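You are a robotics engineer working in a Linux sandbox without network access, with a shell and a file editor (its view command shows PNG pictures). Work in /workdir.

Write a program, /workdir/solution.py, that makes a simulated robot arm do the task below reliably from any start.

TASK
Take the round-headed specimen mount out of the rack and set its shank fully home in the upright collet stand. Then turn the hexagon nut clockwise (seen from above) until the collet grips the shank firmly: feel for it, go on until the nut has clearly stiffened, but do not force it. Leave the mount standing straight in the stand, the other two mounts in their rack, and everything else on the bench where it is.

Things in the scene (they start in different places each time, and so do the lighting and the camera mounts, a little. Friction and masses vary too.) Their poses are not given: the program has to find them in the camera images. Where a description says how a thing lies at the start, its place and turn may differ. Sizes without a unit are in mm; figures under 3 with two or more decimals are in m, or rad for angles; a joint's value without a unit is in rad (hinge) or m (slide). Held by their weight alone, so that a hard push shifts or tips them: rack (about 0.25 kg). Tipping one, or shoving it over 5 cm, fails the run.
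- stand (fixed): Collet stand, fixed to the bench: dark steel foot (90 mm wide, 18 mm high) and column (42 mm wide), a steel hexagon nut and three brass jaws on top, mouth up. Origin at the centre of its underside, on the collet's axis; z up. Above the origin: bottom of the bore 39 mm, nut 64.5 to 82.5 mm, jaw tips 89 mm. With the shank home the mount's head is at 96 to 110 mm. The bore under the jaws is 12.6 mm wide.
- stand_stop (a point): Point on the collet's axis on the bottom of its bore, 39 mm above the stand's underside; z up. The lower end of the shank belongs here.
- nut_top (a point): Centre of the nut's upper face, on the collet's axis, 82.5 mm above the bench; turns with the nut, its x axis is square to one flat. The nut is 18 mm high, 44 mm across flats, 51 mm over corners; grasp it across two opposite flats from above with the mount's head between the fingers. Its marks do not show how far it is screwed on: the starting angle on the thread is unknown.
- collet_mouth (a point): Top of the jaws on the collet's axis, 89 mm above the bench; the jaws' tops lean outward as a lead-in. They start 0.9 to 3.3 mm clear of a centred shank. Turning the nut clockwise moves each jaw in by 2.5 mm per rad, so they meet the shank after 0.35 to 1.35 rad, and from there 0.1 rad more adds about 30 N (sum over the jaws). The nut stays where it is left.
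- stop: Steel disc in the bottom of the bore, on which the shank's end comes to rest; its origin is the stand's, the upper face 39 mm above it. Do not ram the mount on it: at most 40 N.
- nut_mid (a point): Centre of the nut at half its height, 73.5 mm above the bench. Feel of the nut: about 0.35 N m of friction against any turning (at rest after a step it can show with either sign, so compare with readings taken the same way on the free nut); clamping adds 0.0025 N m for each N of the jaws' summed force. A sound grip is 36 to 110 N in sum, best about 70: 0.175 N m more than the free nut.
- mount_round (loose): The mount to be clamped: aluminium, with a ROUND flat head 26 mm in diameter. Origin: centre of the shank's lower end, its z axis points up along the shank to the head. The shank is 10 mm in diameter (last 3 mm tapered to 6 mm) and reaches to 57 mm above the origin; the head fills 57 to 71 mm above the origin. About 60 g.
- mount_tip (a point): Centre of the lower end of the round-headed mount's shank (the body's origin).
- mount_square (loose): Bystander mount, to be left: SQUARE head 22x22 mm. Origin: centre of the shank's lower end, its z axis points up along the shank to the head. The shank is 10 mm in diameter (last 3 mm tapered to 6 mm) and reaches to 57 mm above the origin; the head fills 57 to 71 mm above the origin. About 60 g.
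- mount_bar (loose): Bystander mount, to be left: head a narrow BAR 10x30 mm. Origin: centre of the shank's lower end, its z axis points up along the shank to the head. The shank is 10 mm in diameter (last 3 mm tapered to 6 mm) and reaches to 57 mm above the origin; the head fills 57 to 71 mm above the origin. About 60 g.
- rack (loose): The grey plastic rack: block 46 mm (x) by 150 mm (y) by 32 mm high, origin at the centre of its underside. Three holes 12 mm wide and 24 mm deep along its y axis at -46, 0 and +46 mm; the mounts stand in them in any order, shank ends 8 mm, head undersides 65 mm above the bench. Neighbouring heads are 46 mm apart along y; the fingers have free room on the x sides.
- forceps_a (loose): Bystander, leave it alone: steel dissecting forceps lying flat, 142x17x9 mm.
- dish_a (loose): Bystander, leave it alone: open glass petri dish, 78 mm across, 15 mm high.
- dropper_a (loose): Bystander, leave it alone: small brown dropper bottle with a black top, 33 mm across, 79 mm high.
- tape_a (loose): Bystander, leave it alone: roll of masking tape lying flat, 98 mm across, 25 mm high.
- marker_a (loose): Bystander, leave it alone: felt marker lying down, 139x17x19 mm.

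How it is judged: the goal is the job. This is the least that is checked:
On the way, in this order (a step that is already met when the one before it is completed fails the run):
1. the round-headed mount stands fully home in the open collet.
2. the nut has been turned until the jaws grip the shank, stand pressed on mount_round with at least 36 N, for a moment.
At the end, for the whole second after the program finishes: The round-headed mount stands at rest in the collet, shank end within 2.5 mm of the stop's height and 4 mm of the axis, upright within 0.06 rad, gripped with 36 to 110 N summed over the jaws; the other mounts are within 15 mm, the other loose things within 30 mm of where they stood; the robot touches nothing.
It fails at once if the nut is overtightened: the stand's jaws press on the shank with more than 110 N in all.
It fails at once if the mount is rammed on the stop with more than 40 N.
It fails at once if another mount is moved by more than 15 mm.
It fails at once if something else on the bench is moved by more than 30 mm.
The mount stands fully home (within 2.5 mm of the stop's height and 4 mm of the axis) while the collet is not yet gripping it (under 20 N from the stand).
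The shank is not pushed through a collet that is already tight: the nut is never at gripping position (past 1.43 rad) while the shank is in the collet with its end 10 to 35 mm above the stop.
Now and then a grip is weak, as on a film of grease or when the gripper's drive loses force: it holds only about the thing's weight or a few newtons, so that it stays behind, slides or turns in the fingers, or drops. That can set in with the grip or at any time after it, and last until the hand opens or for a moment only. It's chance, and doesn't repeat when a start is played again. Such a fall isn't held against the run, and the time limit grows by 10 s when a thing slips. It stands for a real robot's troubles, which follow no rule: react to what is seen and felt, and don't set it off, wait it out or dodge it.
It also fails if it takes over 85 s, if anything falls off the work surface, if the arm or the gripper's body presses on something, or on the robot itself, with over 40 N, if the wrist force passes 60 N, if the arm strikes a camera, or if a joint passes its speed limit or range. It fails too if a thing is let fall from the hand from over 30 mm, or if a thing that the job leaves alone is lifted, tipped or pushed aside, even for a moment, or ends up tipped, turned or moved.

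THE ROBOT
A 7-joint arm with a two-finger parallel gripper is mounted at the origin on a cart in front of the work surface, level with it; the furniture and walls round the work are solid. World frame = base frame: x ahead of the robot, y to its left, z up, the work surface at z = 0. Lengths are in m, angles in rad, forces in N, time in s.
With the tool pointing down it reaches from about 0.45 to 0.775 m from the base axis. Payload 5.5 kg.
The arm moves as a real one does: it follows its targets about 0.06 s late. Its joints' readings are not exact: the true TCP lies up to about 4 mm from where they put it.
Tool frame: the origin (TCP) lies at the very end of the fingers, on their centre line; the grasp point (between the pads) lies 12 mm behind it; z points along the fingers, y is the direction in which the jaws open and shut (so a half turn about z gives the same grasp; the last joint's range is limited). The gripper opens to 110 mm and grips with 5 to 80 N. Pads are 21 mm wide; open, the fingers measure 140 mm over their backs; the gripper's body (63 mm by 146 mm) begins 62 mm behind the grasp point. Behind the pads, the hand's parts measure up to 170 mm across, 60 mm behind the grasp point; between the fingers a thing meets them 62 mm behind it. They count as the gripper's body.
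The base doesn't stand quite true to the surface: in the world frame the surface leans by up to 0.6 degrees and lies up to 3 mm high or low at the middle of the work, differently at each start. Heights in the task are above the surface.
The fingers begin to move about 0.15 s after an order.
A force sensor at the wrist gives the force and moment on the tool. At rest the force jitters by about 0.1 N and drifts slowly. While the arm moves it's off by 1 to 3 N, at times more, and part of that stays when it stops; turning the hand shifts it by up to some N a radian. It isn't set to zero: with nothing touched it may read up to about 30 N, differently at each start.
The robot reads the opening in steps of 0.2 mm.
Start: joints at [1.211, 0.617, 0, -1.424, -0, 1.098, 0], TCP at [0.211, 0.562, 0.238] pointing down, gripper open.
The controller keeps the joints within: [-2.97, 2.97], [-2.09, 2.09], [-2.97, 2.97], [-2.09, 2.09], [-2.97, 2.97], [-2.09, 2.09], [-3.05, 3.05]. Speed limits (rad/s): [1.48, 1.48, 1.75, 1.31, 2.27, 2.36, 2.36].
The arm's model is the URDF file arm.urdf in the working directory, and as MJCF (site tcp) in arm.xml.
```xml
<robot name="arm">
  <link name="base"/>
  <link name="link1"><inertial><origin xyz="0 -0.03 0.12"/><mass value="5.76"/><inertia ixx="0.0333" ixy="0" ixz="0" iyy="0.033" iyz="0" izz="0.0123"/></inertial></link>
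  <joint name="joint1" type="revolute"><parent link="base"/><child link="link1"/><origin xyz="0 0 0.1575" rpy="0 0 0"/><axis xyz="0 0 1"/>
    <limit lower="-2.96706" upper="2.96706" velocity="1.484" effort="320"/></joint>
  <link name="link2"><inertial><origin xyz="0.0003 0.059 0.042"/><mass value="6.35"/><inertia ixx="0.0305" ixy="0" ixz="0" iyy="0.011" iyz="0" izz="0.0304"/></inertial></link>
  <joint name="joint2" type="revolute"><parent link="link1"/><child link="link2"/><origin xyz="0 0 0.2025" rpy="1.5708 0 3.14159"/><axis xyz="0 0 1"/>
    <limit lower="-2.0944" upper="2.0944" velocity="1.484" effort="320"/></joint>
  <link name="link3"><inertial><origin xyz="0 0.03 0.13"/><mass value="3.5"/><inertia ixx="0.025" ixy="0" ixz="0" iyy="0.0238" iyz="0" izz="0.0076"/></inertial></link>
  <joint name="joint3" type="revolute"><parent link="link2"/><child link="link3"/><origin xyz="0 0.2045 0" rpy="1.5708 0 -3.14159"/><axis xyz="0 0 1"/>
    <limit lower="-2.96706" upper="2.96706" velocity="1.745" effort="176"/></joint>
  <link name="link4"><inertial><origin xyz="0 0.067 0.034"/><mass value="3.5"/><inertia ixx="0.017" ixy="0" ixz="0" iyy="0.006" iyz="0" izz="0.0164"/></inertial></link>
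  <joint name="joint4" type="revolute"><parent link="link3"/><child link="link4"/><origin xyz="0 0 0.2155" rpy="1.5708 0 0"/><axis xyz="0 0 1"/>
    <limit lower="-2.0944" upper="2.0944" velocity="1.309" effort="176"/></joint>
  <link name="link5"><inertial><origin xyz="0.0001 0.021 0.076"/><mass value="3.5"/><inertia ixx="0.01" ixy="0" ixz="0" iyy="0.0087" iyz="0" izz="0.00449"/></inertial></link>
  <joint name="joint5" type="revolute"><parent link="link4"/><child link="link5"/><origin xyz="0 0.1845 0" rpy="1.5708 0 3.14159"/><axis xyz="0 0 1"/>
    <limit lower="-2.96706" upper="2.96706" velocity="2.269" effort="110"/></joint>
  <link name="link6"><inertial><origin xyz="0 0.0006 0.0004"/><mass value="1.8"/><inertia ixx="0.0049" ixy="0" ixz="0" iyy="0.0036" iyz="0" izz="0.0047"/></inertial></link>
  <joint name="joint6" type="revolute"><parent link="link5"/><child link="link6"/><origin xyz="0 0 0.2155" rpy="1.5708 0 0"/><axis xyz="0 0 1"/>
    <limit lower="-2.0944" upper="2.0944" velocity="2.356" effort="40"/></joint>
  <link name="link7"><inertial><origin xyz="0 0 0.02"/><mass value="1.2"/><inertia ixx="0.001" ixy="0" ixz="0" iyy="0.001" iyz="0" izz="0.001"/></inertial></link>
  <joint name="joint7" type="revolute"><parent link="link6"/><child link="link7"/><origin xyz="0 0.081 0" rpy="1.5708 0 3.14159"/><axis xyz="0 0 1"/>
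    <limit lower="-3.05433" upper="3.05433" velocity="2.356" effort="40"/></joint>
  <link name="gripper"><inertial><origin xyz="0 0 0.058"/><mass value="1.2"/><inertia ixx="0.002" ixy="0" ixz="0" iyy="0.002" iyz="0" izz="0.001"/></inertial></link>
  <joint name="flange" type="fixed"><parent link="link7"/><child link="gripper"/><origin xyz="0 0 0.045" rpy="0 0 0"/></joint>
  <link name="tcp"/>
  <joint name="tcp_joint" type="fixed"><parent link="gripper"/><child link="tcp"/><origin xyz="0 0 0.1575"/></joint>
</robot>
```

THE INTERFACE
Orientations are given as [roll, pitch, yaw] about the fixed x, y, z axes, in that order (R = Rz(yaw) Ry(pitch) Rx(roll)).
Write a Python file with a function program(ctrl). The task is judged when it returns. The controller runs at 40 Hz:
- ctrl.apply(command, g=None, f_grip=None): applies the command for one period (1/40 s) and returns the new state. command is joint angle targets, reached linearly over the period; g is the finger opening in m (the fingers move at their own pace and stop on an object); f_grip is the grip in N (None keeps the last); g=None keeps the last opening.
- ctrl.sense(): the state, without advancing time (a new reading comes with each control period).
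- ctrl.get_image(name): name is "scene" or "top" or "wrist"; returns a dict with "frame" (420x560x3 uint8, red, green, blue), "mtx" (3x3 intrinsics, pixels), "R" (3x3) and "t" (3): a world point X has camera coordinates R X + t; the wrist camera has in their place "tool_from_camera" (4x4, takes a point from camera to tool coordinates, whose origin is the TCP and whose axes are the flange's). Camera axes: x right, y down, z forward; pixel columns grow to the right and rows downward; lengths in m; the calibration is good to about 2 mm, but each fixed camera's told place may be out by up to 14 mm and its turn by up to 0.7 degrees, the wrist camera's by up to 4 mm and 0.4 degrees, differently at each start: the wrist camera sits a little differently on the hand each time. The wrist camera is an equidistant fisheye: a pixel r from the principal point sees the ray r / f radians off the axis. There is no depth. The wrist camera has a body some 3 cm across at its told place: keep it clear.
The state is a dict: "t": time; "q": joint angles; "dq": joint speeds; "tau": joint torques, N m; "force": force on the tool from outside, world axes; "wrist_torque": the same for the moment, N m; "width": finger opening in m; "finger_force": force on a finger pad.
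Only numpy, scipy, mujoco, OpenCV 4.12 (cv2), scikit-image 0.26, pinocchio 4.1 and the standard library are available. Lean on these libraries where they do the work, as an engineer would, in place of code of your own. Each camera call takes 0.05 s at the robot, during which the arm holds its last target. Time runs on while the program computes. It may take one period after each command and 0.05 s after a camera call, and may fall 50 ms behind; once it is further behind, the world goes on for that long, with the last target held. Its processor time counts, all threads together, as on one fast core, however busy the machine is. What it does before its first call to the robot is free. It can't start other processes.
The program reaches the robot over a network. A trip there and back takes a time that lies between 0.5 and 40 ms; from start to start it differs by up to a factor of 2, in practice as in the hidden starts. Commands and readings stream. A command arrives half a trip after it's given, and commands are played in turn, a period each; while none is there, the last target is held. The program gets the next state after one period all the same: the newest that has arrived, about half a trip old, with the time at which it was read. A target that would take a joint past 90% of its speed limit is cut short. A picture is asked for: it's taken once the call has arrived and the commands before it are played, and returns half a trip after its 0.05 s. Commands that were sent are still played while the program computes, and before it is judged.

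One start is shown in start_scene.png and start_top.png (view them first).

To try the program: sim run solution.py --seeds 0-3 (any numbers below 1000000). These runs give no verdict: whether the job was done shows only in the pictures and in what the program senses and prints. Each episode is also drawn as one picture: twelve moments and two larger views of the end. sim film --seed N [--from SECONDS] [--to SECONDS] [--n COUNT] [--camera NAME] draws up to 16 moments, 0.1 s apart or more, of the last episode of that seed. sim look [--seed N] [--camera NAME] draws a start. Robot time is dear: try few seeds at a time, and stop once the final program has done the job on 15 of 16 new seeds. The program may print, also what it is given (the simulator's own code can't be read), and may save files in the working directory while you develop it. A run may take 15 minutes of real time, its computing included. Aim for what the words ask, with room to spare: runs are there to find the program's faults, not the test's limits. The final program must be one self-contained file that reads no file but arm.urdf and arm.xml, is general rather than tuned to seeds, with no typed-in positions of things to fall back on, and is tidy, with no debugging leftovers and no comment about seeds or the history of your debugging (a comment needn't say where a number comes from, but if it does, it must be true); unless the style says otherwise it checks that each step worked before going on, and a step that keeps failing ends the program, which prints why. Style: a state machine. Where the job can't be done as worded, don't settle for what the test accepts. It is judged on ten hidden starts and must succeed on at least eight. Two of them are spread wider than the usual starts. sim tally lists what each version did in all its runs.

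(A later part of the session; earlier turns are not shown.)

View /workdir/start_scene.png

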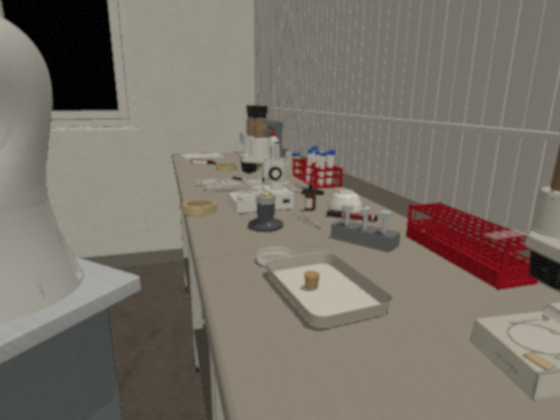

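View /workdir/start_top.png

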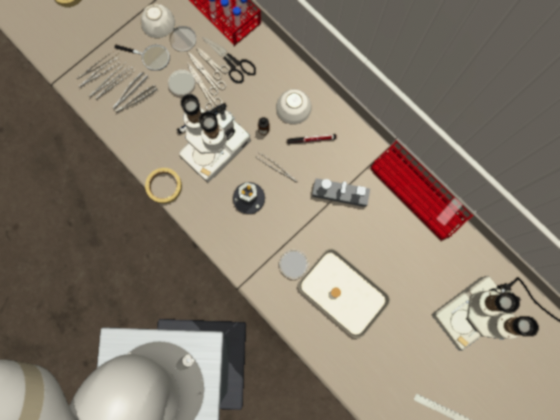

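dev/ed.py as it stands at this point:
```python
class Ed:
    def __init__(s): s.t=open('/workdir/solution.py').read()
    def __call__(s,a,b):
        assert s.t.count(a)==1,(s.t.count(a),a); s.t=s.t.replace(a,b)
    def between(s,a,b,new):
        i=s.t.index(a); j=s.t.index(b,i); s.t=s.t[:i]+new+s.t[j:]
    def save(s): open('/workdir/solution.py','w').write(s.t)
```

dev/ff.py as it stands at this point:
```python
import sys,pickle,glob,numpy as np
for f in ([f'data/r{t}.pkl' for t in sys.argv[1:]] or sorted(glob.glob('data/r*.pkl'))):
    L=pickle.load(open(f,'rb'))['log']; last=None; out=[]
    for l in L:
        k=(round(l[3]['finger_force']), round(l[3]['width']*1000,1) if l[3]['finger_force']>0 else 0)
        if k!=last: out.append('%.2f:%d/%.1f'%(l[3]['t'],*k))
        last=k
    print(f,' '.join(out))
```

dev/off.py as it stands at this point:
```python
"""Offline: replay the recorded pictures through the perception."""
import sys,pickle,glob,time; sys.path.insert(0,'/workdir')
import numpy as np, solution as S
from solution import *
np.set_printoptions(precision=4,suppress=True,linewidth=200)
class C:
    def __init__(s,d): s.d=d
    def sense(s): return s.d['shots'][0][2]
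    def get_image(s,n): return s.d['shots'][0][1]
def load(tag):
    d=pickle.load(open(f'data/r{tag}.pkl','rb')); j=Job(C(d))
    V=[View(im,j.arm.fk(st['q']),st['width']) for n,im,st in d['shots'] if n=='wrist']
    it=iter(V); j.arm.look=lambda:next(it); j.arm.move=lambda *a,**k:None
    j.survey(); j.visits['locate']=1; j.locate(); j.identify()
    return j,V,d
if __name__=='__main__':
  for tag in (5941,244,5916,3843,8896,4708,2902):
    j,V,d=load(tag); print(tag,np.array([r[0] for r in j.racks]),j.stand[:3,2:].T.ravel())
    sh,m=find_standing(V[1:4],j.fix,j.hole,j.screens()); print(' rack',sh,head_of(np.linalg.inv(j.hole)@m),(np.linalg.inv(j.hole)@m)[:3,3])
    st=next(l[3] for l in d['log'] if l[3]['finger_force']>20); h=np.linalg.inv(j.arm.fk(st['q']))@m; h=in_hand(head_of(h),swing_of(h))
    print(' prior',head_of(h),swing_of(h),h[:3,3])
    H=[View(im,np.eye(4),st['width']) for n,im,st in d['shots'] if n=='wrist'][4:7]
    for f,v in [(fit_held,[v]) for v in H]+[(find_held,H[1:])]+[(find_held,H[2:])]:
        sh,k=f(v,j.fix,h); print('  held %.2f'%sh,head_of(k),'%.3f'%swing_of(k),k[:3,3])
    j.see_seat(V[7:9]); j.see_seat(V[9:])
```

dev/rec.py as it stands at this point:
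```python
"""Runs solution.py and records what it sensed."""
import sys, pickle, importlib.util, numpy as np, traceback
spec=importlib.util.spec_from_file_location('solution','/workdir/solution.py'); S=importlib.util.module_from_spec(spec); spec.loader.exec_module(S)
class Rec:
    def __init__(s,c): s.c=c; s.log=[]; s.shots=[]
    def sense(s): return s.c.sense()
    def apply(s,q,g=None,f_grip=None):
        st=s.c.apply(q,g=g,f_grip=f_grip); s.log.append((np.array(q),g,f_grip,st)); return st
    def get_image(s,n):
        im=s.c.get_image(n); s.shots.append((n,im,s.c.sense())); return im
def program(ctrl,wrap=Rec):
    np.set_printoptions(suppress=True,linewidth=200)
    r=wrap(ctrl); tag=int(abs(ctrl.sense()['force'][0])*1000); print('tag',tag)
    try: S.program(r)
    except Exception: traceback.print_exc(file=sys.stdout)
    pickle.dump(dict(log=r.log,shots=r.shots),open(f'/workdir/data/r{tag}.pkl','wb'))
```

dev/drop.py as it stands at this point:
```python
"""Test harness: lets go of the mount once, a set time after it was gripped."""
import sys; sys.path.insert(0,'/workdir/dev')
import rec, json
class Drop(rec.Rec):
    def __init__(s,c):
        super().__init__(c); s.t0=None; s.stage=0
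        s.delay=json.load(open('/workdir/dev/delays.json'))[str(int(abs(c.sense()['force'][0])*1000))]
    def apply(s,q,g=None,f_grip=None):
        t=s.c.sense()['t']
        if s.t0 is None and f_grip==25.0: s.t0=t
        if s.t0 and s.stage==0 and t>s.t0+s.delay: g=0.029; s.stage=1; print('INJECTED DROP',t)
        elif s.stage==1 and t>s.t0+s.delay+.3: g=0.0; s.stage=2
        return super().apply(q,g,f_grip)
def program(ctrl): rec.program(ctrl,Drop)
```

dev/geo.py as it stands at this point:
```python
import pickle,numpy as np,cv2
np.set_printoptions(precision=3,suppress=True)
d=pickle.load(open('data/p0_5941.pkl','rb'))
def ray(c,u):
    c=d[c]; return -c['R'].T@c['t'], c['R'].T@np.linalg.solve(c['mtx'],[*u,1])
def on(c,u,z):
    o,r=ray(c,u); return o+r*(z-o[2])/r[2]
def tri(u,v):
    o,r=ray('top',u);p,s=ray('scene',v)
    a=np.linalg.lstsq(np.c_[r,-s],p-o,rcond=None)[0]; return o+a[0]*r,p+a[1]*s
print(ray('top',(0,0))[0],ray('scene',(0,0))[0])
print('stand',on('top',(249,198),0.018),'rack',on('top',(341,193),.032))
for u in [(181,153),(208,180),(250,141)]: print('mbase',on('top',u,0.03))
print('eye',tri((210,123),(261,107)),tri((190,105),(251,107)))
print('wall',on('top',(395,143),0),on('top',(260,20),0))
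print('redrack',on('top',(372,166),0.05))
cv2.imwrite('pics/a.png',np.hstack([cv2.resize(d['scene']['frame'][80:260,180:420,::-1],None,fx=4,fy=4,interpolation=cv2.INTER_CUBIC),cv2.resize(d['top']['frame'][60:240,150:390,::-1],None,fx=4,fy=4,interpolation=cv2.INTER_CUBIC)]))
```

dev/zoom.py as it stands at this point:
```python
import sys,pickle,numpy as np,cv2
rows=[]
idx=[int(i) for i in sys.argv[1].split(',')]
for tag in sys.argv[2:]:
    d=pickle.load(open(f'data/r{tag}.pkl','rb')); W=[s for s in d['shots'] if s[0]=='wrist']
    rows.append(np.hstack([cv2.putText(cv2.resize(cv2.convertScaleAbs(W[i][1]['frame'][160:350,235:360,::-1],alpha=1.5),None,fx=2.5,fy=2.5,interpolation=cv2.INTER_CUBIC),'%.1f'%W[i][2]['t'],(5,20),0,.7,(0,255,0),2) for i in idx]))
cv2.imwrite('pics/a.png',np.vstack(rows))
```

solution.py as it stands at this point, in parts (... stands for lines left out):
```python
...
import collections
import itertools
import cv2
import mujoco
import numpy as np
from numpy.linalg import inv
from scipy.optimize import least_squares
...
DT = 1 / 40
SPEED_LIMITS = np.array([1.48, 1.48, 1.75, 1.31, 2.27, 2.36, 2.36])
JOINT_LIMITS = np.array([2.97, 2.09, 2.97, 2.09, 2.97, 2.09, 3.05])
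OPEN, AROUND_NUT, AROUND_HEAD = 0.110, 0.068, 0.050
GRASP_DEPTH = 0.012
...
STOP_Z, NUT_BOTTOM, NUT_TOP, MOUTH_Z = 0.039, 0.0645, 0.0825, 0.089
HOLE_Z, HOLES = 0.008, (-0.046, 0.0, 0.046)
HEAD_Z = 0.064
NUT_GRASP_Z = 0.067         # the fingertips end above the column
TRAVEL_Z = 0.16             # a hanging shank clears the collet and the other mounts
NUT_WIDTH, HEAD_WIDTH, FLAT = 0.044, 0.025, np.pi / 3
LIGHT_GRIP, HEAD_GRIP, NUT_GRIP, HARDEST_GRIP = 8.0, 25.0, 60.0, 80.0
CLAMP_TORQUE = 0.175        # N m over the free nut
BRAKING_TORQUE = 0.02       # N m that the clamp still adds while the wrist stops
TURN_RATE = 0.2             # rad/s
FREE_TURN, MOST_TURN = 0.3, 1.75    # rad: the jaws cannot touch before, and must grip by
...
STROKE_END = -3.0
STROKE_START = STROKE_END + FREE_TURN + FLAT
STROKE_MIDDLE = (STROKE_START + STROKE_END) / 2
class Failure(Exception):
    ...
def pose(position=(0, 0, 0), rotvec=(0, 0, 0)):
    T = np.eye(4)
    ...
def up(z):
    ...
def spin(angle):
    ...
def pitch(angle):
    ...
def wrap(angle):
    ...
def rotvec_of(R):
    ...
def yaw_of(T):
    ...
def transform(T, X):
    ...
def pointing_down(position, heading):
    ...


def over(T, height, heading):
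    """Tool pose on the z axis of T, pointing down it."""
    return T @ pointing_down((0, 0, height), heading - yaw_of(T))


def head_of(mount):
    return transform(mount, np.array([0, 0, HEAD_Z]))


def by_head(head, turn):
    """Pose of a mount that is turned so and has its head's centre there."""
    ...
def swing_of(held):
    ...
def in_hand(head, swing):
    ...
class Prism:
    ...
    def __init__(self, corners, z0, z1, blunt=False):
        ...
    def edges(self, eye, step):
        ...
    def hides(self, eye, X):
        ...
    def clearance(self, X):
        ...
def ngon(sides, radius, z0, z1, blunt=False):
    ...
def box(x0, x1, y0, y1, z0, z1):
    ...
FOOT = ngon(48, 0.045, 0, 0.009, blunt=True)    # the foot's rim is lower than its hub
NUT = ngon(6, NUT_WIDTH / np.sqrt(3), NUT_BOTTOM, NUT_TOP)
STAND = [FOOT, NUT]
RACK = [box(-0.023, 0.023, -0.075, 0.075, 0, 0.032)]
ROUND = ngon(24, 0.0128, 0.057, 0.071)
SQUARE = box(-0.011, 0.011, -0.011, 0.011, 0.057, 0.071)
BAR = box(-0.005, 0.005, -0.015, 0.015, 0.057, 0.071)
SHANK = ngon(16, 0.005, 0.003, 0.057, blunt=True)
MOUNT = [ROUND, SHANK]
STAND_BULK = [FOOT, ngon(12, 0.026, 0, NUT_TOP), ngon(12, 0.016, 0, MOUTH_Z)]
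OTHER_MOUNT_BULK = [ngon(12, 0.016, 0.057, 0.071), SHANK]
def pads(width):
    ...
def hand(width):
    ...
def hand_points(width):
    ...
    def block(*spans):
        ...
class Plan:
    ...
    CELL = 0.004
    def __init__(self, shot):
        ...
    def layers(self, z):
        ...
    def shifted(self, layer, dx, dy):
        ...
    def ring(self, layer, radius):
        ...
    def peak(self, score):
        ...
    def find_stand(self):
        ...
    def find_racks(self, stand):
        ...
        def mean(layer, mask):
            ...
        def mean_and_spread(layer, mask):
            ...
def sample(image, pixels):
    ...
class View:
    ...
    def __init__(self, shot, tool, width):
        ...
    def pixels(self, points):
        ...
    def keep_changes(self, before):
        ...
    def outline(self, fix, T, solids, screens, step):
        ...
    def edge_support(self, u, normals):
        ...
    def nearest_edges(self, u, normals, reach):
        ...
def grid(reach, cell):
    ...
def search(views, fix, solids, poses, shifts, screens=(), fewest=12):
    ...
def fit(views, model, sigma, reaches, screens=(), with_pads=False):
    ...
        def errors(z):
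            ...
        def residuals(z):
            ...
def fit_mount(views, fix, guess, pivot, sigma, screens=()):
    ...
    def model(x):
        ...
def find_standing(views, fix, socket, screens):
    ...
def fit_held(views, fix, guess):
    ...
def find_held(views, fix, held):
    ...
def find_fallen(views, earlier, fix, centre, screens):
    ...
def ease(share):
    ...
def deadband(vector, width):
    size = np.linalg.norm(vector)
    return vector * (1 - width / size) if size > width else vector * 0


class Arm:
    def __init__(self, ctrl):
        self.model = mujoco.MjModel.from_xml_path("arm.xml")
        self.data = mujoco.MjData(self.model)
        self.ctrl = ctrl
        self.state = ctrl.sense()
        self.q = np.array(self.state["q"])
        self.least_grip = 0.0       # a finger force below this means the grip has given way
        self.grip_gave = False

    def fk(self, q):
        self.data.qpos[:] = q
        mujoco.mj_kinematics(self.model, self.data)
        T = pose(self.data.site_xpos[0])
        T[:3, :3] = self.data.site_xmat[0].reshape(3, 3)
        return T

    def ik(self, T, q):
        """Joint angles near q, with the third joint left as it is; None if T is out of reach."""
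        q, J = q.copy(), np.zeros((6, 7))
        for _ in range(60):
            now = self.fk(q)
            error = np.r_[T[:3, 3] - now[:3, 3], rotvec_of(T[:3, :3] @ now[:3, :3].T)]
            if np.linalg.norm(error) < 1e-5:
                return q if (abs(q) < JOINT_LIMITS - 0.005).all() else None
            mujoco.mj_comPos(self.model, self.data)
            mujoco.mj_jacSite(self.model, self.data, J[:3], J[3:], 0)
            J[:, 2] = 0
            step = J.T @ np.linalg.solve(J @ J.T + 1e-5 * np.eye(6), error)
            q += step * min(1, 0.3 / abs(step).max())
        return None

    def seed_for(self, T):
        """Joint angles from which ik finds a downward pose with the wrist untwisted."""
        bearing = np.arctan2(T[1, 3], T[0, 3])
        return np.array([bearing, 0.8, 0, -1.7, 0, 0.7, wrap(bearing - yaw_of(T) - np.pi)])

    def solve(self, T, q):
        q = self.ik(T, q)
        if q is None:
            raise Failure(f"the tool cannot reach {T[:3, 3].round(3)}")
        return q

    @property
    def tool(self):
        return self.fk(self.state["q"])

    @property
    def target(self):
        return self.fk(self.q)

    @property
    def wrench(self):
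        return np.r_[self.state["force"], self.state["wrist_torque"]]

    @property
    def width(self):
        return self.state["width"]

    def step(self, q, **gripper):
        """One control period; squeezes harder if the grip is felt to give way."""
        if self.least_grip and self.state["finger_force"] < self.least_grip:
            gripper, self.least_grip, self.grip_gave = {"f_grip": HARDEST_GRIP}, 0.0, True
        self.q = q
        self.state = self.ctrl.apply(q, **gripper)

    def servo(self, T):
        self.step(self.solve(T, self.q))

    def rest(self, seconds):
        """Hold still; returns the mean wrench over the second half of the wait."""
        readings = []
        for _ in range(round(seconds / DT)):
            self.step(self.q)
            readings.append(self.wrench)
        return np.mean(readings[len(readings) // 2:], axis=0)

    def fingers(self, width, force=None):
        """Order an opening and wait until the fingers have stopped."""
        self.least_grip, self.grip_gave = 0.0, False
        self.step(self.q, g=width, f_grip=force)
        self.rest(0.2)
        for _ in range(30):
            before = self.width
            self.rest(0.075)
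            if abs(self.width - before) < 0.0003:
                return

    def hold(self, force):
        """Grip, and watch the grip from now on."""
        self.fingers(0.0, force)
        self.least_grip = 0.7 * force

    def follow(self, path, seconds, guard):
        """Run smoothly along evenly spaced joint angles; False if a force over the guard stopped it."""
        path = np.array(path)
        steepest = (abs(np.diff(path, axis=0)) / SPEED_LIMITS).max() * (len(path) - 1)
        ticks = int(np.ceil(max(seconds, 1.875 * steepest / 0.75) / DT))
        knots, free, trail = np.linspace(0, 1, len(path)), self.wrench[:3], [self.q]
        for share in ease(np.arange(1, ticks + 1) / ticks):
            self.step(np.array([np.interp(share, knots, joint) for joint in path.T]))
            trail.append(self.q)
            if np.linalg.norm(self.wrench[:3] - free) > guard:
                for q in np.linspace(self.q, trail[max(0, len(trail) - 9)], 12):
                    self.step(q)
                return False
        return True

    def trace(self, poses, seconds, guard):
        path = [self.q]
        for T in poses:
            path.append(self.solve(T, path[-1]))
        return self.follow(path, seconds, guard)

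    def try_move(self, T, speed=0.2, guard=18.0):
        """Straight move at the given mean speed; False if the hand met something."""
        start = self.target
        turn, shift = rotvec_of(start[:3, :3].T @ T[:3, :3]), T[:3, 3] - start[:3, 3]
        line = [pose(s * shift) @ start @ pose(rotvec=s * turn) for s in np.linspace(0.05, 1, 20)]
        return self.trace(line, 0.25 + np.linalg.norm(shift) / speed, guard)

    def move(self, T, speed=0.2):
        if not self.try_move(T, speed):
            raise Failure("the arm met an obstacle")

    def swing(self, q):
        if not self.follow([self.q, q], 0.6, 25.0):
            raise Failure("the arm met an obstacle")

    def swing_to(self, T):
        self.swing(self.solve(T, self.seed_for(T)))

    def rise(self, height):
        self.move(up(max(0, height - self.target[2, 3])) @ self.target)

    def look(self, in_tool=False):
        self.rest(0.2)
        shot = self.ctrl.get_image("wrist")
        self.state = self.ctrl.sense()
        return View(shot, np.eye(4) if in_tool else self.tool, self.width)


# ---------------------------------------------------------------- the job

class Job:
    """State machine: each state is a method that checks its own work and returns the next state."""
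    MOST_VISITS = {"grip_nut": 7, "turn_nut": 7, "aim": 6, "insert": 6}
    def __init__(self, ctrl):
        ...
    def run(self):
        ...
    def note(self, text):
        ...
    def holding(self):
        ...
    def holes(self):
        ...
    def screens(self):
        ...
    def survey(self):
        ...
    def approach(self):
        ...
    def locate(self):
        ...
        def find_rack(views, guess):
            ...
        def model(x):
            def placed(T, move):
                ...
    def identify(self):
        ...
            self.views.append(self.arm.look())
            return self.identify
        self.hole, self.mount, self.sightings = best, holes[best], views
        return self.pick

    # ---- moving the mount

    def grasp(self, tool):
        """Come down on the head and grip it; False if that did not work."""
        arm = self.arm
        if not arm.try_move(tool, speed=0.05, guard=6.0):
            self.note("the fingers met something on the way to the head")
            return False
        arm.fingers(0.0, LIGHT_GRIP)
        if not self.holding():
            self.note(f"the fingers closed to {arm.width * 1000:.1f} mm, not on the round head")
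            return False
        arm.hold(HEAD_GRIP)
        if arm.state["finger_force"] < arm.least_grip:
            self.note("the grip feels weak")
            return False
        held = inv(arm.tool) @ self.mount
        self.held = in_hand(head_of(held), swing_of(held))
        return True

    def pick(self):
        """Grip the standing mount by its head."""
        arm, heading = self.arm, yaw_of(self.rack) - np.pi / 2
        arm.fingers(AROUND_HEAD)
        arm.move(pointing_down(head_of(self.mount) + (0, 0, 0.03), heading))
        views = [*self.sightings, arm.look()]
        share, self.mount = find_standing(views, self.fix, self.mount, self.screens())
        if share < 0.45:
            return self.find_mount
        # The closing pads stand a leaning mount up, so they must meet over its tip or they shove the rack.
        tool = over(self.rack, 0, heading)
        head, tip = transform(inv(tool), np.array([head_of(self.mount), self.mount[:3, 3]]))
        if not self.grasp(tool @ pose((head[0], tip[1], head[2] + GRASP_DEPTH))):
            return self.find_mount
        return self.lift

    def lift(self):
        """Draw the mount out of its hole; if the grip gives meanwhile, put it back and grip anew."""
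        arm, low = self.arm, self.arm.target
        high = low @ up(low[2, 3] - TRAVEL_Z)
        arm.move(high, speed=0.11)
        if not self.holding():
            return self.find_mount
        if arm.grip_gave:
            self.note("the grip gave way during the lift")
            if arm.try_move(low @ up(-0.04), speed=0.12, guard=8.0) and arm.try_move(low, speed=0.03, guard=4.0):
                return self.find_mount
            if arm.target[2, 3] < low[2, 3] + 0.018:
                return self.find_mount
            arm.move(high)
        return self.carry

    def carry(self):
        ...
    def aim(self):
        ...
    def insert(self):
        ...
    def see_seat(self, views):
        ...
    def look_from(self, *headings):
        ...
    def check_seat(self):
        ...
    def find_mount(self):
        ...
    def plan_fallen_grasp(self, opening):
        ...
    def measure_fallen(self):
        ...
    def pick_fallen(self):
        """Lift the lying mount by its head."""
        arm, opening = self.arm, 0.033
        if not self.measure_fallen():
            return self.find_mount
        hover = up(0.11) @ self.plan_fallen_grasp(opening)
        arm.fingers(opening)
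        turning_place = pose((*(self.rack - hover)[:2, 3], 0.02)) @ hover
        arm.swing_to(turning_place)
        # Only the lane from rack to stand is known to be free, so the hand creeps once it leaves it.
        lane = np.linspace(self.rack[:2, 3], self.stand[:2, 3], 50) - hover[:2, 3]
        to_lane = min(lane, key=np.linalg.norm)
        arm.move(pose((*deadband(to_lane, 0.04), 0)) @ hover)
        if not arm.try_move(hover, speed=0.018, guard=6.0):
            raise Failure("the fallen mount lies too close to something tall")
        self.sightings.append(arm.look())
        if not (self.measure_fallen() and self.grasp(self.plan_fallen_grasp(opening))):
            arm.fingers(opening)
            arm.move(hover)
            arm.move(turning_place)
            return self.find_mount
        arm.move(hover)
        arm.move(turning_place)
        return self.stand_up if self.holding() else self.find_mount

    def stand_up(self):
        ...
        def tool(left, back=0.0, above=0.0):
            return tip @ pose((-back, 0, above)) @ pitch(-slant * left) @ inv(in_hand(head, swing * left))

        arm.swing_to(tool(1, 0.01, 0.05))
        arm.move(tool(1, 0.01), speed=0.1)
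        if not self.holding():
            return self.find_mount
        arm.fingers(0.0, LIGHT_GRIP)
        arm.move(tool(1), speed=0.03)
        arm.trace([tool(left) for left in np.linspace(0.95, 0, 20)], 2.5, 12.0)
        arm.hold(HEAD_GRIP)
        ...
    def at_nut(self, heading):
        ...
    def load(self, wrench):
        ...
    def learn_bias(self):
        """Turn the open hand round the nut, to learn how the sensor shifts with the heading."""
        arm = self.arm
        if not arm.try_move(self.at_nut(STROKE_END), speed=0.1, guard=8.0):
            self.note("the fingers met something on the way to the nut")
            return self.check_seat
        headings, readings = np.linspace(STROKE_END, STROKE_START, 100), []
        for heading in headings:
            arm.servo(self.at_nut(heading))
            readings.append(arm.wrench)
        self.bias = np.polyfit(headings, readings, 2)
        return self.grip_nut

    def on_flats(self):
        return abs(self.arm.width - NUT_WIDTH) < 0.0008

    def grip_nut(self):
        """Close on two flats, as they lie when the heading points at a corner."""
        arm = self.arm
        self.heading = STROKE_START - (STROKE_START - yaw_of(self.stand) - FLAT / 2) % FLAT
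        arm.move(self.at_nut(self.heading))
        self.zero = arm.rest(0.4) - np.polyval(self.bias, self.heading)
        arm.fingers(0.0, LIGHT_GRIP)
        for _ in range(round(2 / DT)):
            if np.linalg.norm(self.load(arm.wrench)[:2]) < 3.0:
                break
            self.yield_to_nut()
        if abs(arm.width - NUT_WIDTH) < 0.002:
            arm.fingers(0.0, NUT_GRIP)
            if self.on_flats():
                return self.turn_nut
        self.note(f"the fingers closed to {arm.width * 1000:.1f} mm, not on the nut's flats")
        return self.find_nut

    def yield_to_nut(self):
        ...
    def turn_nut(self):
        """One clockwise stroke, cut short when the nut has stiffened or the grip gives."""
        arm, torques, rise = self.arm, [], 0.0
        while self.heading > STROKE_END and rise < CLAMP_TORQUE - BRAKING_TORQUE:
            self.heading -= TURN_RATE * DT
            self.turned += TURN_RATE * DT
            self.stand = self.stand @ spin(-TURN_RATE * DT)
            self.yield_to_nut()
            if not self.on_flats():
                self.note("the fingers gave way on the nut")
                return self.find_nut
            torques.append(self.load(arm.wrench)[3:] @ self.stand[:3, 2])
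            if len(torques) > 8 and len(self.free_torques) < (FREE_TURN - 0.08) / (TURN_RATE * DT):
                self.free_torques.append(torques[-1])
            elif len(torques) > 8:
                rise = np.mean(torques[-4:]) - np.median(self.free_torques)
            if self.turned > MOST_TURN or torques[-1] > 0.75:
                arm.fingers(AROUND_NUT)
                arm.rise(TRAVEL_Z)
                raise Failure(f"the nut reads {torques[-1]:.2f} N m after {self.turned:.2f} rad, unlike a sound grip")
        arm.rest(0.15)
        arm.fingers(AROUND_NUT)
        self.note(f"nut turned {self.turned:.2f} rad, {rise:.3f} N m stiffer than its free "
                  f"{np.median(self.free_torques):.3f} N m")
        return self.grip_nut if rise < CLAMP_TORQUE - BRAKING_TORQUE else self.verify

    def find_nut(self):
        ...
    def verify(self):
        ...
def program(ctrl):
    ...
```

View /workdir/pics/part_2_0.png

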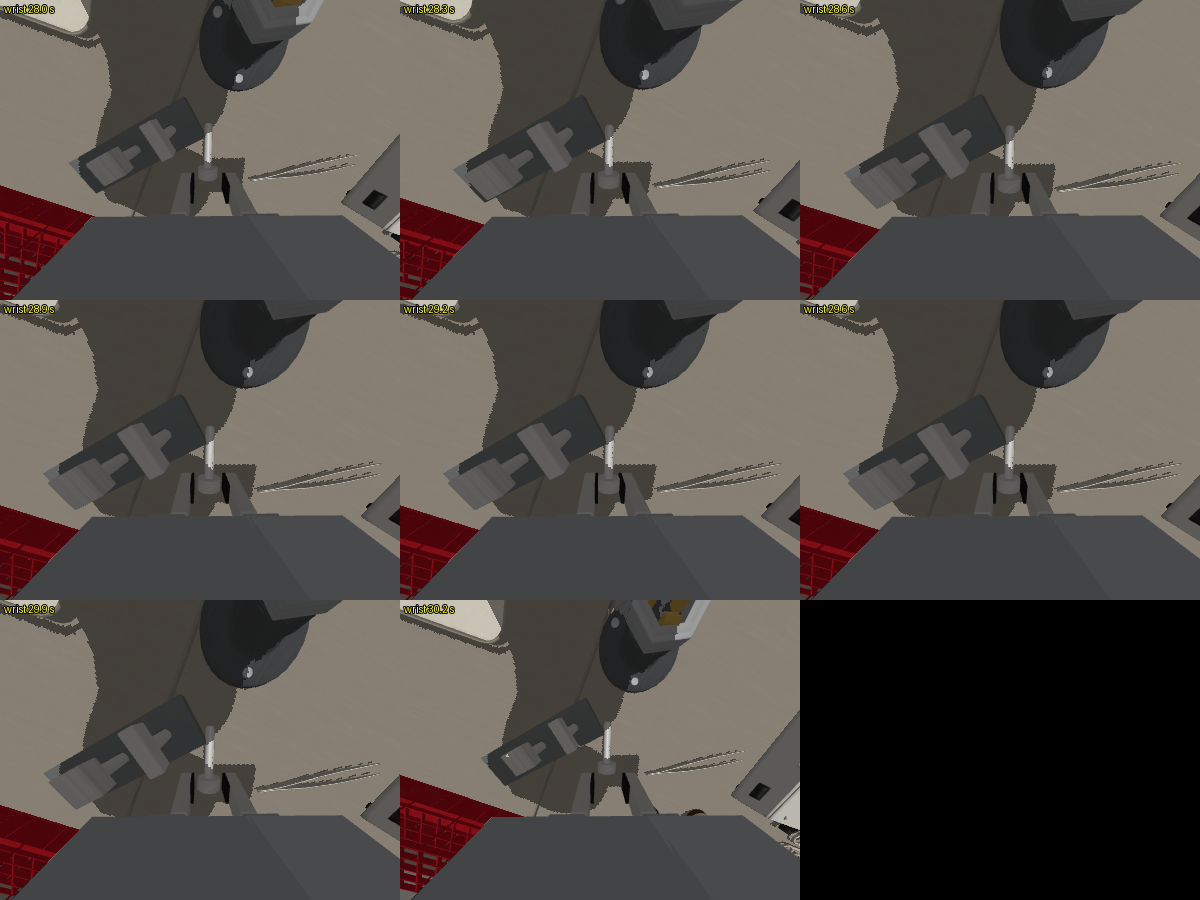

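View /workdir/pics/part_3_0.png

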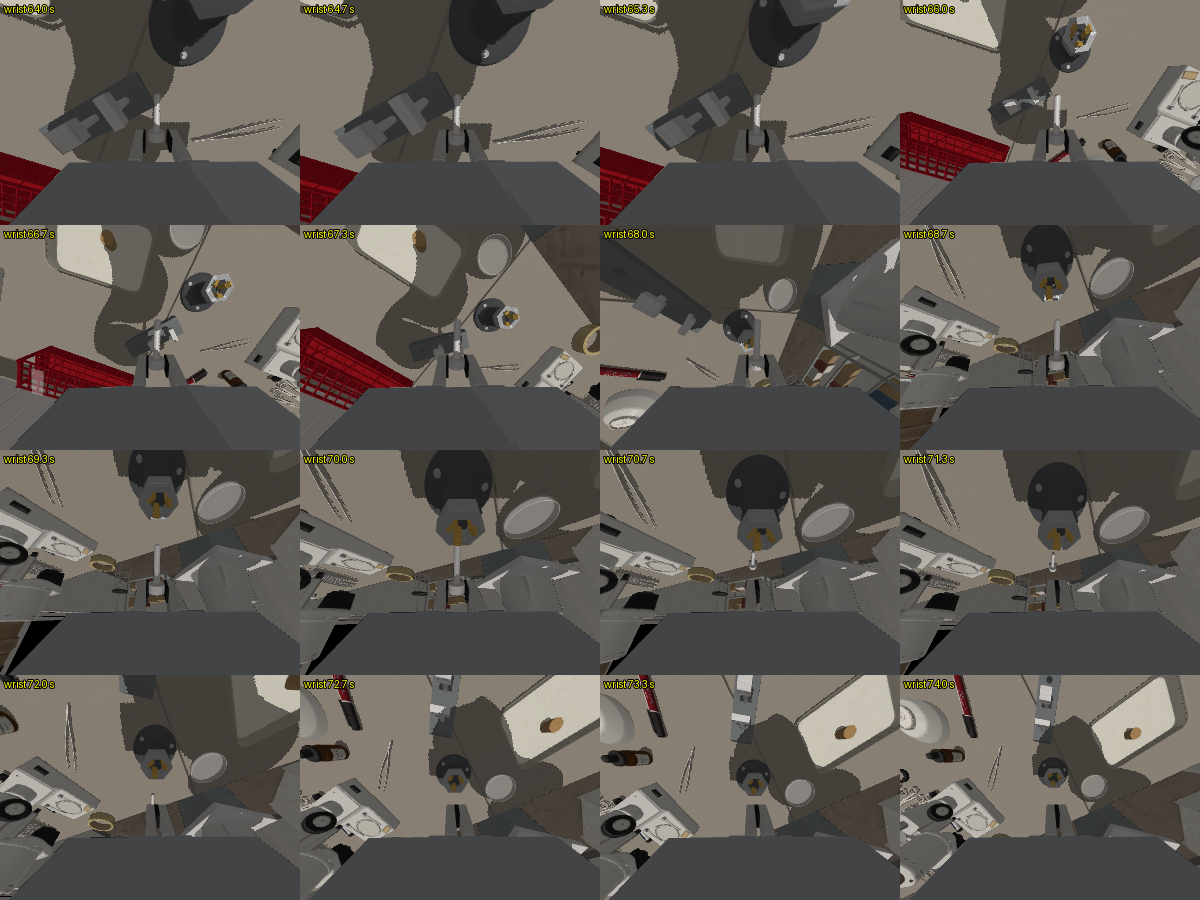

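```bash
cd /workdir; python - <<'E'
import sys; sys.path.insert(0,'dev')
from ed import Ed
r=Ed()
r.between('''    def follow(self, path''','''    def swing_to''','''    def back_off(self, trail):
        for q in np.linspace(self.q, trail[max(0, len(trail) - 9)], 12):
            self.step(q)

    def follow(self, path, seconds):
        """Run smoothly along evenly spaced joint angles, through space that should be free."""
        path = np.array(path)
        steepest = (abs(np.diff(path, axis=0)) / SPEED_LIMITS).max() * (len(path) - 1)
        ticks = int(np.ceil(max(seconds, 1.875 * steepest / 0.75) / DT))
        knots, free, trail = np.linspace(0, 1, len(path)), self.wrench[:3], [self.q]
        for share in ease(np.arange(1, ticks + 1) / ticks):
            self.step(np.array([np.interp(share, knots, joint) for joint in path.T]))
            trail.append(self.q)
            if np.linalg.norm(self.wrench[:3] - free) > 25.0:
                self.back_off(trail)
                raise Failure("the arm met an obstacle")

    def trace(self, poses, seconds):
        path = [self.q]
        for T in poses:
            path.append(self.solve(T, path[-1]))
        self.follow(path, seconds)

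    def distance_to(self, T):
        return np.linalg.norm(T[:3, 3] - self.target[:3, 3])

    def move(self, T, speed=0.2):
        """Straight move at the given mean speed."""
        self.trace(between(self.target, T, 20), 0.25 + self.distance_to(T) / speed)

    def creep(self, T, go_on=lambda: True):
        """Straight move, slow enough to stop at a touch; True if it got there."""
        free, trail = self.rest(0.1)[:3], [self.q]
        for point in between(self.target, T, 6 + int(self.distance_to(T) / (0.028 * DT))):
            self.servo(point)
            trail.append(self.q)
            if np.linalg.norm(self.wrench[:3] - free) > 5.0 or not go_on():
                self.back_off(trail)
                return False
        return True

''')
r('''        self.swing(self.solve(T, self.seed_for(T)))''','''        """Move in joint space, turning the wrist whichever way its range allows."""
        self.follow([self.q, self.solve(T, self.seed_for(T))], 0.6)''')
r('''def head_of(mount):''','''def between(start, end, count):
    """Evenly spaced poses that lead from start to end."""
    turn, shift = rotvec_of(start[:3, :3].T @ end[:3, :3]), end[:3, 3] - start[:3, 3]
    return [pose(s * shift) @ start @ pose(rotvec=s * turn) for s in np.arange(1, count + 1) / count]


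def head_of(mount):''')
r('''    def hold(self, force):
        """Grip, and watch the grip from now on."""
        self.fingers(0.0, force)
        self.least_grip = 0.7 * force
''','''    def hold(self, force):
        """Grip, and watch the grip from now on; False if it is weak from the first."""
        self.fingers(0.0, force)
        self.least_grip = 0.7 * force
        return self.state["finger_force"] >= self.least_grip
''')
r.between('''    def grasp(self''','''    def pick(self''','''    def grasp(self, tool):
        """Come down on the head and grip it; False if that did not work."""
        arm, opening = self.arm, self.arm.width
        if not arm.creep(tool):
            self.note("the fingers met something on the way to the head")
            return False
        for _ in range(4):
            arm.fingers(0.0, LIGHT_GRIP)
            if not self.holding():
                self.note(f"the fingers closed to {arm.width * 1000:.1f} mm, not on the round head")
                return False
            if arm.hold(HEAD_GRIP):
                held = inv(arm.tool) @ self.mount
                self.held = in_hand(head_of(held), swing_of(held))
                return True
            self.note("the grip feels weak")
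            arm.fingers(opening)
        return False

''')
r.between('''            if arm.try_move(low @ up''','''            arm.move(high)''','''            arm.move(low @ up(-0.045), speed=0.12)
            arm.creep(low, self.holding)
            if arm.target[2, 3] < low[2, 3] + 0.02 or not self.holding():
                return self.find_mount
''')
r('''if not arm.try_move(hover, speed=0.018, guard=6.0):''','''if not arm.creep(hover):''')
r('''        arm.fingers(0.0, LIGHT_GRIP)
        arm.move(tool(1), speed=0.03)
        arm.trace([tool(left) for left in np.linspace(0.95, 0, 20)], 2.5, 12.0)
        arm.hold(HEAD_GRIP)
''','''        if arm.state["finger_force"] > 0.9 * (HARDEST_GRIP if arm.grip_gave else HEAD_GRIP):
            arm.fingers(0.0, LIGHT_GRIP)
        arm.move(tool(1), speed=0.03)
        arm.trace([tool(left) for left in np.linspace(0.95, 0, 20)], 2.0)
        arm.hold(HARDEST_GRIP if arm.grip_gave else HEAD_GRIP)
''')
r('''        if not arm.try_move(self.at_nut(STROKE_END), speed=0.1, guard=8.0):
''','''        arm.move(over(self.stand, MOUTH_Z, STROKE_END))
        if not arm.creep(self.at_nut(STROKE_END)):
''')
r('''"aim": 6, "insert": 6}''','''"aim": 6, "insert": 6, "pick_fallen": 2}''')
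r.save()
E
python - <<'E'
s=open('/workdir/dev/rec.py').read()
s=s.replace("    pickle.dump(dict(log=r.log,shots=r.shots),open(f'/workdir/data/r{tag}.pkl','wb'))","    finally: pickle.dump(dict(log=r.log,shots=r.shots),open(f'/workdir/data/r{tag}.pkl','wb'))")
open('/workdir/dev/rec.py','w').write(s)
E
cat > dev/weak.py <<'E'
"""Test harness: lets the mount slide a little in the carry, and weakens the first grip on the nut."""
import sys; sys.path.insert(0,'/workdir/dev')
import rec
class Weak(rec.Rec):
    def __init__(s,c): super().__init__(c); s.t0=s.t1=None; s.a=s.b=0
    def apply(s,q,g=None,f_grip=None):
        t=s.c.sense()['t']
        if s.t0 is None and f_grip==25.0: s.t0=t
        if s.t1 is None and f_grip==60.0: s.t1=t
        if s.t0 and s.a==0 and t>s.t0+2.7: g=0.0262; s.a=1; print('INJECTED SLIDE',t)
        elif s.a==1: g=0.0; s.a=2
        if s.t1 and s.b==0 and t>s.t1+1.2: f_grip=5.0; s.b=1; print('INJECTED WEAK NUT GRIP',t)
        return super().apply(q,g,f_grip)
def program(ctrl): rec.program(ctrl,Weak)
E
sim run dev/weak.py --seeds 20,21; echo '{"5941":1.9}' > dev/delays.json; sim run dev/drop.py --seeds 0; python dev/ff.py 12672 7355 5941
```

```text
seed 20: ran (46.13 s, 1.05 s of it while the program computed)
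  peaks (forces smoothed over 0.04 s; joint_speed as a share of its limit): {'wrist_N': 9.93, 'joint_speed': 0.74}
  printed:
    tag 12672
      8.2 s  stand and rack measured, 90% and 89% of their edges fit
      8.2 s  the round head fits hole 1 best, by 0.63
    INJECTED SLIDE 14.6667
     15.9 s  in the hand the mount has slid 0.7 mm and hangs -0.00 rad off
     20.4 s  the shank stopped 0.4 mm above the stop, pushed with 5.5 N
     24.0 s  mount in the collet: 84% of its edges fit, 0.4 mm above the stop, leaning 0.005 rad
    INJECTED WEAK NUT GRIP 30.55
     30.8 s  the fingers gave way on the nut
     38.3 s  nut turned 0.81 rad, 0.054 N m stiffer than its free 0.342 N m
     41.9 s  nut turned 0.96 rad, 0.157 N m stiffer than its free 0.342 N m
     44.4 s  mount in the collet: 83% of its edges fit, -0.1 mm above the stop, leaning 0.005 rad
     44.8 s  done: the mount stands clamped in the collet
seed 21: ran (41.51 s, 0.77 s of it while the program computed)
  peaks (forces smoothed over 0.04 s; joint_speed as a share of its limit): {'wrist_N': 10.62, 'joint_speed': 0.74}
  printed:
    tag 7355
      7.5 s  stand and rack measured, 87% and 80% of their edges fit
      7.5 s  the round head fits hole 1 best, by 0.57
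     14.1 s  in the hand the mount has slid 0.4 mm and hangs 0.01 rad off
    INJECTED SLIDE 14.0667
     18.3 s  the shank stopped 0.2 mm above the stop, pushed with 7.5 N
     21.9 s  mount in the collet: 82% of its edges fit, -0.3 mm above the stop, leaning 0.004 rad
    INJECTED WEAK NUT GRIP 28.1333
     28.4 s  the fingers gave way on the nut
     36.5 s  nut turned 0.92 rad, 0.157 N m stiffer than its free 0.345 N m
     39.8 s  mount in the collet: 84% of its edges fit, -0.5 mm above the stop, leaning 0.009 rad
     40.2 s  done: the mount stands clamped in the collet
seed 20 drawn, picture: /workdir/pics/film_30_20.png
seed 21 drawn, picture: /workdir/pics/film_30_21.png
2 run
seed 0: ran (54.8 s, 0.97 s of it while the program computed)
  peaks (forces smoothed over 0.04 s; joint_speed as a share of its limit): {'wrist_N': 8.91, 'joint_speed': 0.75}
  printed:
    tag 5941
      7.8 s  stand and rack measured, 90% and 84% of their edges fit
      7.8 s  the round head fits hole 1 best, by 0.79
     11.9 s  the grip feels weak
    INJECTED DROP 13.4917
     14.2 s  looking for the mount
     19.7 s  the mount stands in the rack
     26.8 s  in the hand the mount has slid 0.3 mm and hangs -0.00 rad off
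     30.9 s  the shank stopped 0.7 mm above the stop, pushed with 6.4 N
     34.5 s  mount in the collet: 84% of its edges fit, 0.5 mm above the stop, leaning 0.001 rad
     46.4 s  nut turned 1.18 rad, -0.002 N m stiffer than its free 0.358 N m
     50.5 s  nut turned 1.43 rad, 0.156 N m stiffer than its free 0.358 N m
     53.0 s  mount in the collet: 90% of its edges fit, 0.5 mm above the stop, leaning 0.003 rad
     53.5 s  done: the mount stands clamped in the collet
seed 0 drawn, picture: /workdir/pics/film_31_0.png
1 run
data/r12672.pkl 0.42:0/0.0 11.84:8/24.6 11.97:25/24.4 14.84:2/24.9 14.87:55/24.2 14.89:80/23.7 20.60:0/0.0 29.23:8/44.0 29.35:60/43.8 30.57:5/44.0 30.60:5/44.2 30.65:5/44.5 30.70:5/44.7 30.77:5/44.9 30.95:0/0.0 34.11:8/44.0 34.23:60/43.8 37.93:0/0.0 40.08:8/44.2 40.13:8/44.0 40.21:60/43.8 41.53:0/0.0
data/r7355.pkl 0.37:0/0.0 11.21:8/24.6 11.33:25/24.4 14.24:2/24.9 14.27:55/24.2 14.29:80/23.7 18.49:0/0.0 26.81:8/44.0 26.93:60/43.8 28.16:5/44.0 28.21:5/44.2 28.28:5/44.5 28.33:5/44.7 28.38:5/44.9 28.46:5/45.1 28.56:0/0.0 31.72:8/44.0 31.84:60/43.8 36.14:0/0.0
data/r5941.pkl 0.37:0/0.0 11.47:8/24.6 11.59:25/24.4 11.64:19/24.4 11.67:8/24.6 11.69:6/24.9 11.72:5/24.9 12.04:0/0.0 12.67:8/24.6 12.79:25/24.4 13.67:0/0.0 23.70:8/24.6 23.82:25/24.4 31.06:0/26.0 31.08:0/0.0 39.38:8/44.0 39.50:60/43.8 46.02:0/0.0 48.17:8/44.0 48.30:60/43.8 50.12:0/0.0
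```

```bash
cd /workdir; python - <<'E'
import sys; sys.path.insert(0,'dev')
from ed import Ed
r=Ed()
r('''    def on_flats(self):
        return abs(self.arm.width - NUT_WIDTH) < 0.0008
''','''    def firm_on_flats(self):
        return abs(self.arm.width - NUT_WIDTH) < 0.0008 and self.arm.state["finger_force"] > 0.5 * NUT_GRIP
''')
r('if self.on_flats():','if self.firm_on_flats():')
r('if not self.on_flats():','if not self.firm_on_flats():')
r('''f"the fingers closed to {arm.width * 1000:.1f} mm, not on the nut's flats"''','''f"no firm grip on the nut's flats: {arm.width * 1000:.1f} mm, {arm.state['finger_force']:.0f} N"''')
r.save()
E
mkdir -p tops; for s in $(seq 100 147); do p=$(sim look --seed $s --camera top | sed 's/picture: //'); mv $p tops/$s.png; done
cat > dev/t5.py <<'E'
import sys; sys.path.insert(0,'dev')
from off import *
base=pickle.load(open('data/p0_5941.pkl','rb'))['top']; ims=[]
for s in range(100,148):
    f=cv2.imread(f'tops/{s}.png'); shot=dict(base,frame=f[...,::-1].copy()); P=Plan(shot); sc,st=P.find_stand(); R=P.find_racks(st)
    P.in_reach&=np.hypot(P.x-st[0,3],P.y-st[1,3])>.05
    print(s,'%.2f %.2f'%(sc,P.find_stand()[0]),np.array([r[0] for r in R[:2]]).round(2),'%.2f'%yaw_of(R[0][1]))
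    for T,c in((st,(0,0,255)),(R[0][1],(0,255,0))):
        u=base['mtx']@(base['R']@(T[:3,3]+[0,0,.02])+base['t']); cv2.circle(f,tuple((u[:2]/u[2]).astype(int)),3,c,-1)
    ims.append(f[100:290,160:400])
cv2.imwrite('pics/a.png',np.vstack([np.hstack(ims[i:i+8]) for i in range(0,48,8)]))
for tag in (12672,):
    j,V,d=load(tag); H=[View(im,np.eye(4),st['width']) for n,im,st in d['shots'] if n=='wrist' and st['finger_force']>20]
    for dz,sw in((-.004,0),(-.01,0),(-.008,.15),(0,-.3)):
        h=in_hand(np.array([0,0,-.012+dz]),sw); sh,k=find_held(H,j.fix,h); print(len(H),dz,sw,'%.2f'%fit_held(H[:1],j.fix,h)[0],'%.2f'%sh,head_of(k),'%.3f'%swing_of(k))
E
OMP_NUM_THREADS=1 OPENBLAS_NUM_THREADS=1 python dev/t5.py
```

View /workdir/pics/a.png

```text
100 0.53 0.07 [0.74 0.26] 0.26
101 0.66 0.01 [0.81 0.35] 0.00
102 0.59 0.17 [0.63 0.33] 0.13
103 0.66 0.26 [0.79 0.32] 0.13
104 0.61 0.20 [0.72 0.34] -0.13
105 0.53 0.07 [0.74 0.3 ] 0.00
106 0.34 0.07 [0.84 0.37] -0.13
107 0.75 0.24 [0.67 0.3 ] 0.13
108 0.66 0.08 [0.89 0.33] 0.13
109 0.82 0.04 [0.73 0.34] 0.00
110 0.52 0.14 [0.65 0.39] 0.13
111 0.42 0.03 [0.9  0.38] 0.13
112 0.47 0.02 [0.95 0.33] -0.13
113 0.52 0.23 [0.79 0.32] -0.26
114 0.53 0.07 [0.77 0.3 ] 0.00
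115 0.41 0.04 [0.94 0.32] -0.13
116 0.56 0.13 [0.61 0.27] 0.00
117 0.52 0.06 [0.75 0.37] -0.13
118 0.49 0.11 [1.   0.33] 0.26
119 0.78 0.04 [0.82 0.32] -0.26
120 0.84 0.03 [0.66 0.3 ] -0.13
121 0.46 0.03 [0.84 0.33] 0.13
122 0.55 0.03 [0.88 0.24] 0.26
123 0.56 0.04 [0.79 0.36] -0.13
124 0.56 0.02 [0.68 0.33] -0.13
125 0.55 0.07 [0.81 0.31] 0.13
126 0.59 0.02 [0.9  0.36] 0.26
127 0.63 0.02 [0.8  0.34] 0.13
128 0.66 0.02 [0.94 0.38] 0.26
129 0.72 0.08 [0.67 0.36] -0.13
130 0.66 0.13 [0.68 0.34] 0.00
131 0.67 0.02 [0.65 0.32] 0.00
132 0.45 0.23 [0.83 0.38] 0.13
133 0.38 0.11 [0.92 0.34] 0.26
134 0.62 0.11 [0.79 0.34] 0.00
135 0.30 0.10 [0.81 0.38] 0.00
136 0.54 0.10 [0.67 0.32] -0.26
137 0.83 0.02 [1.01 0.34] -0.13
138 0.49 0.01 [0.74 0.25] -0.13
139 0.55 0.08 [0.79 0.35] -0.26
140 0.50 0.12 [0.82 0.37] -0.13
141 0.48 0.20 [0.78 0.34] -0.13
142 0.60 0.06 [0.84 0.29] -0.13
143 0.61 0.07 [0.86 0.35] -0.26
144 0.50 0.07 [0.63 0.28] 0.13
145 0.73 0.04 [0.95 0.33] 0.13
146 0.44 0.12 [0.36 0.32] 0.13
147 0.82 0.17 [0.73 0.34] 0.26
  0.1 s  stand and rack measured, 90% and 89% of their edges fit
  0.1 s  the round head fits hole 1 best, by 0.63
2 -0.004 0 0.48 0.66 [ 0.0003  0.     -0.0113] -0.000
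2 -0.01 0 0.32 0.66 [ 0.0003  0.     -0.0113] -0.000
2 -0.008 0.15 0.23 0.64 [ 0.0003  0.     -0.0113] -0.001
2 0 -0.3 0.51 0.65 [ 0.0004  0.     -0.0134] -0.668
```

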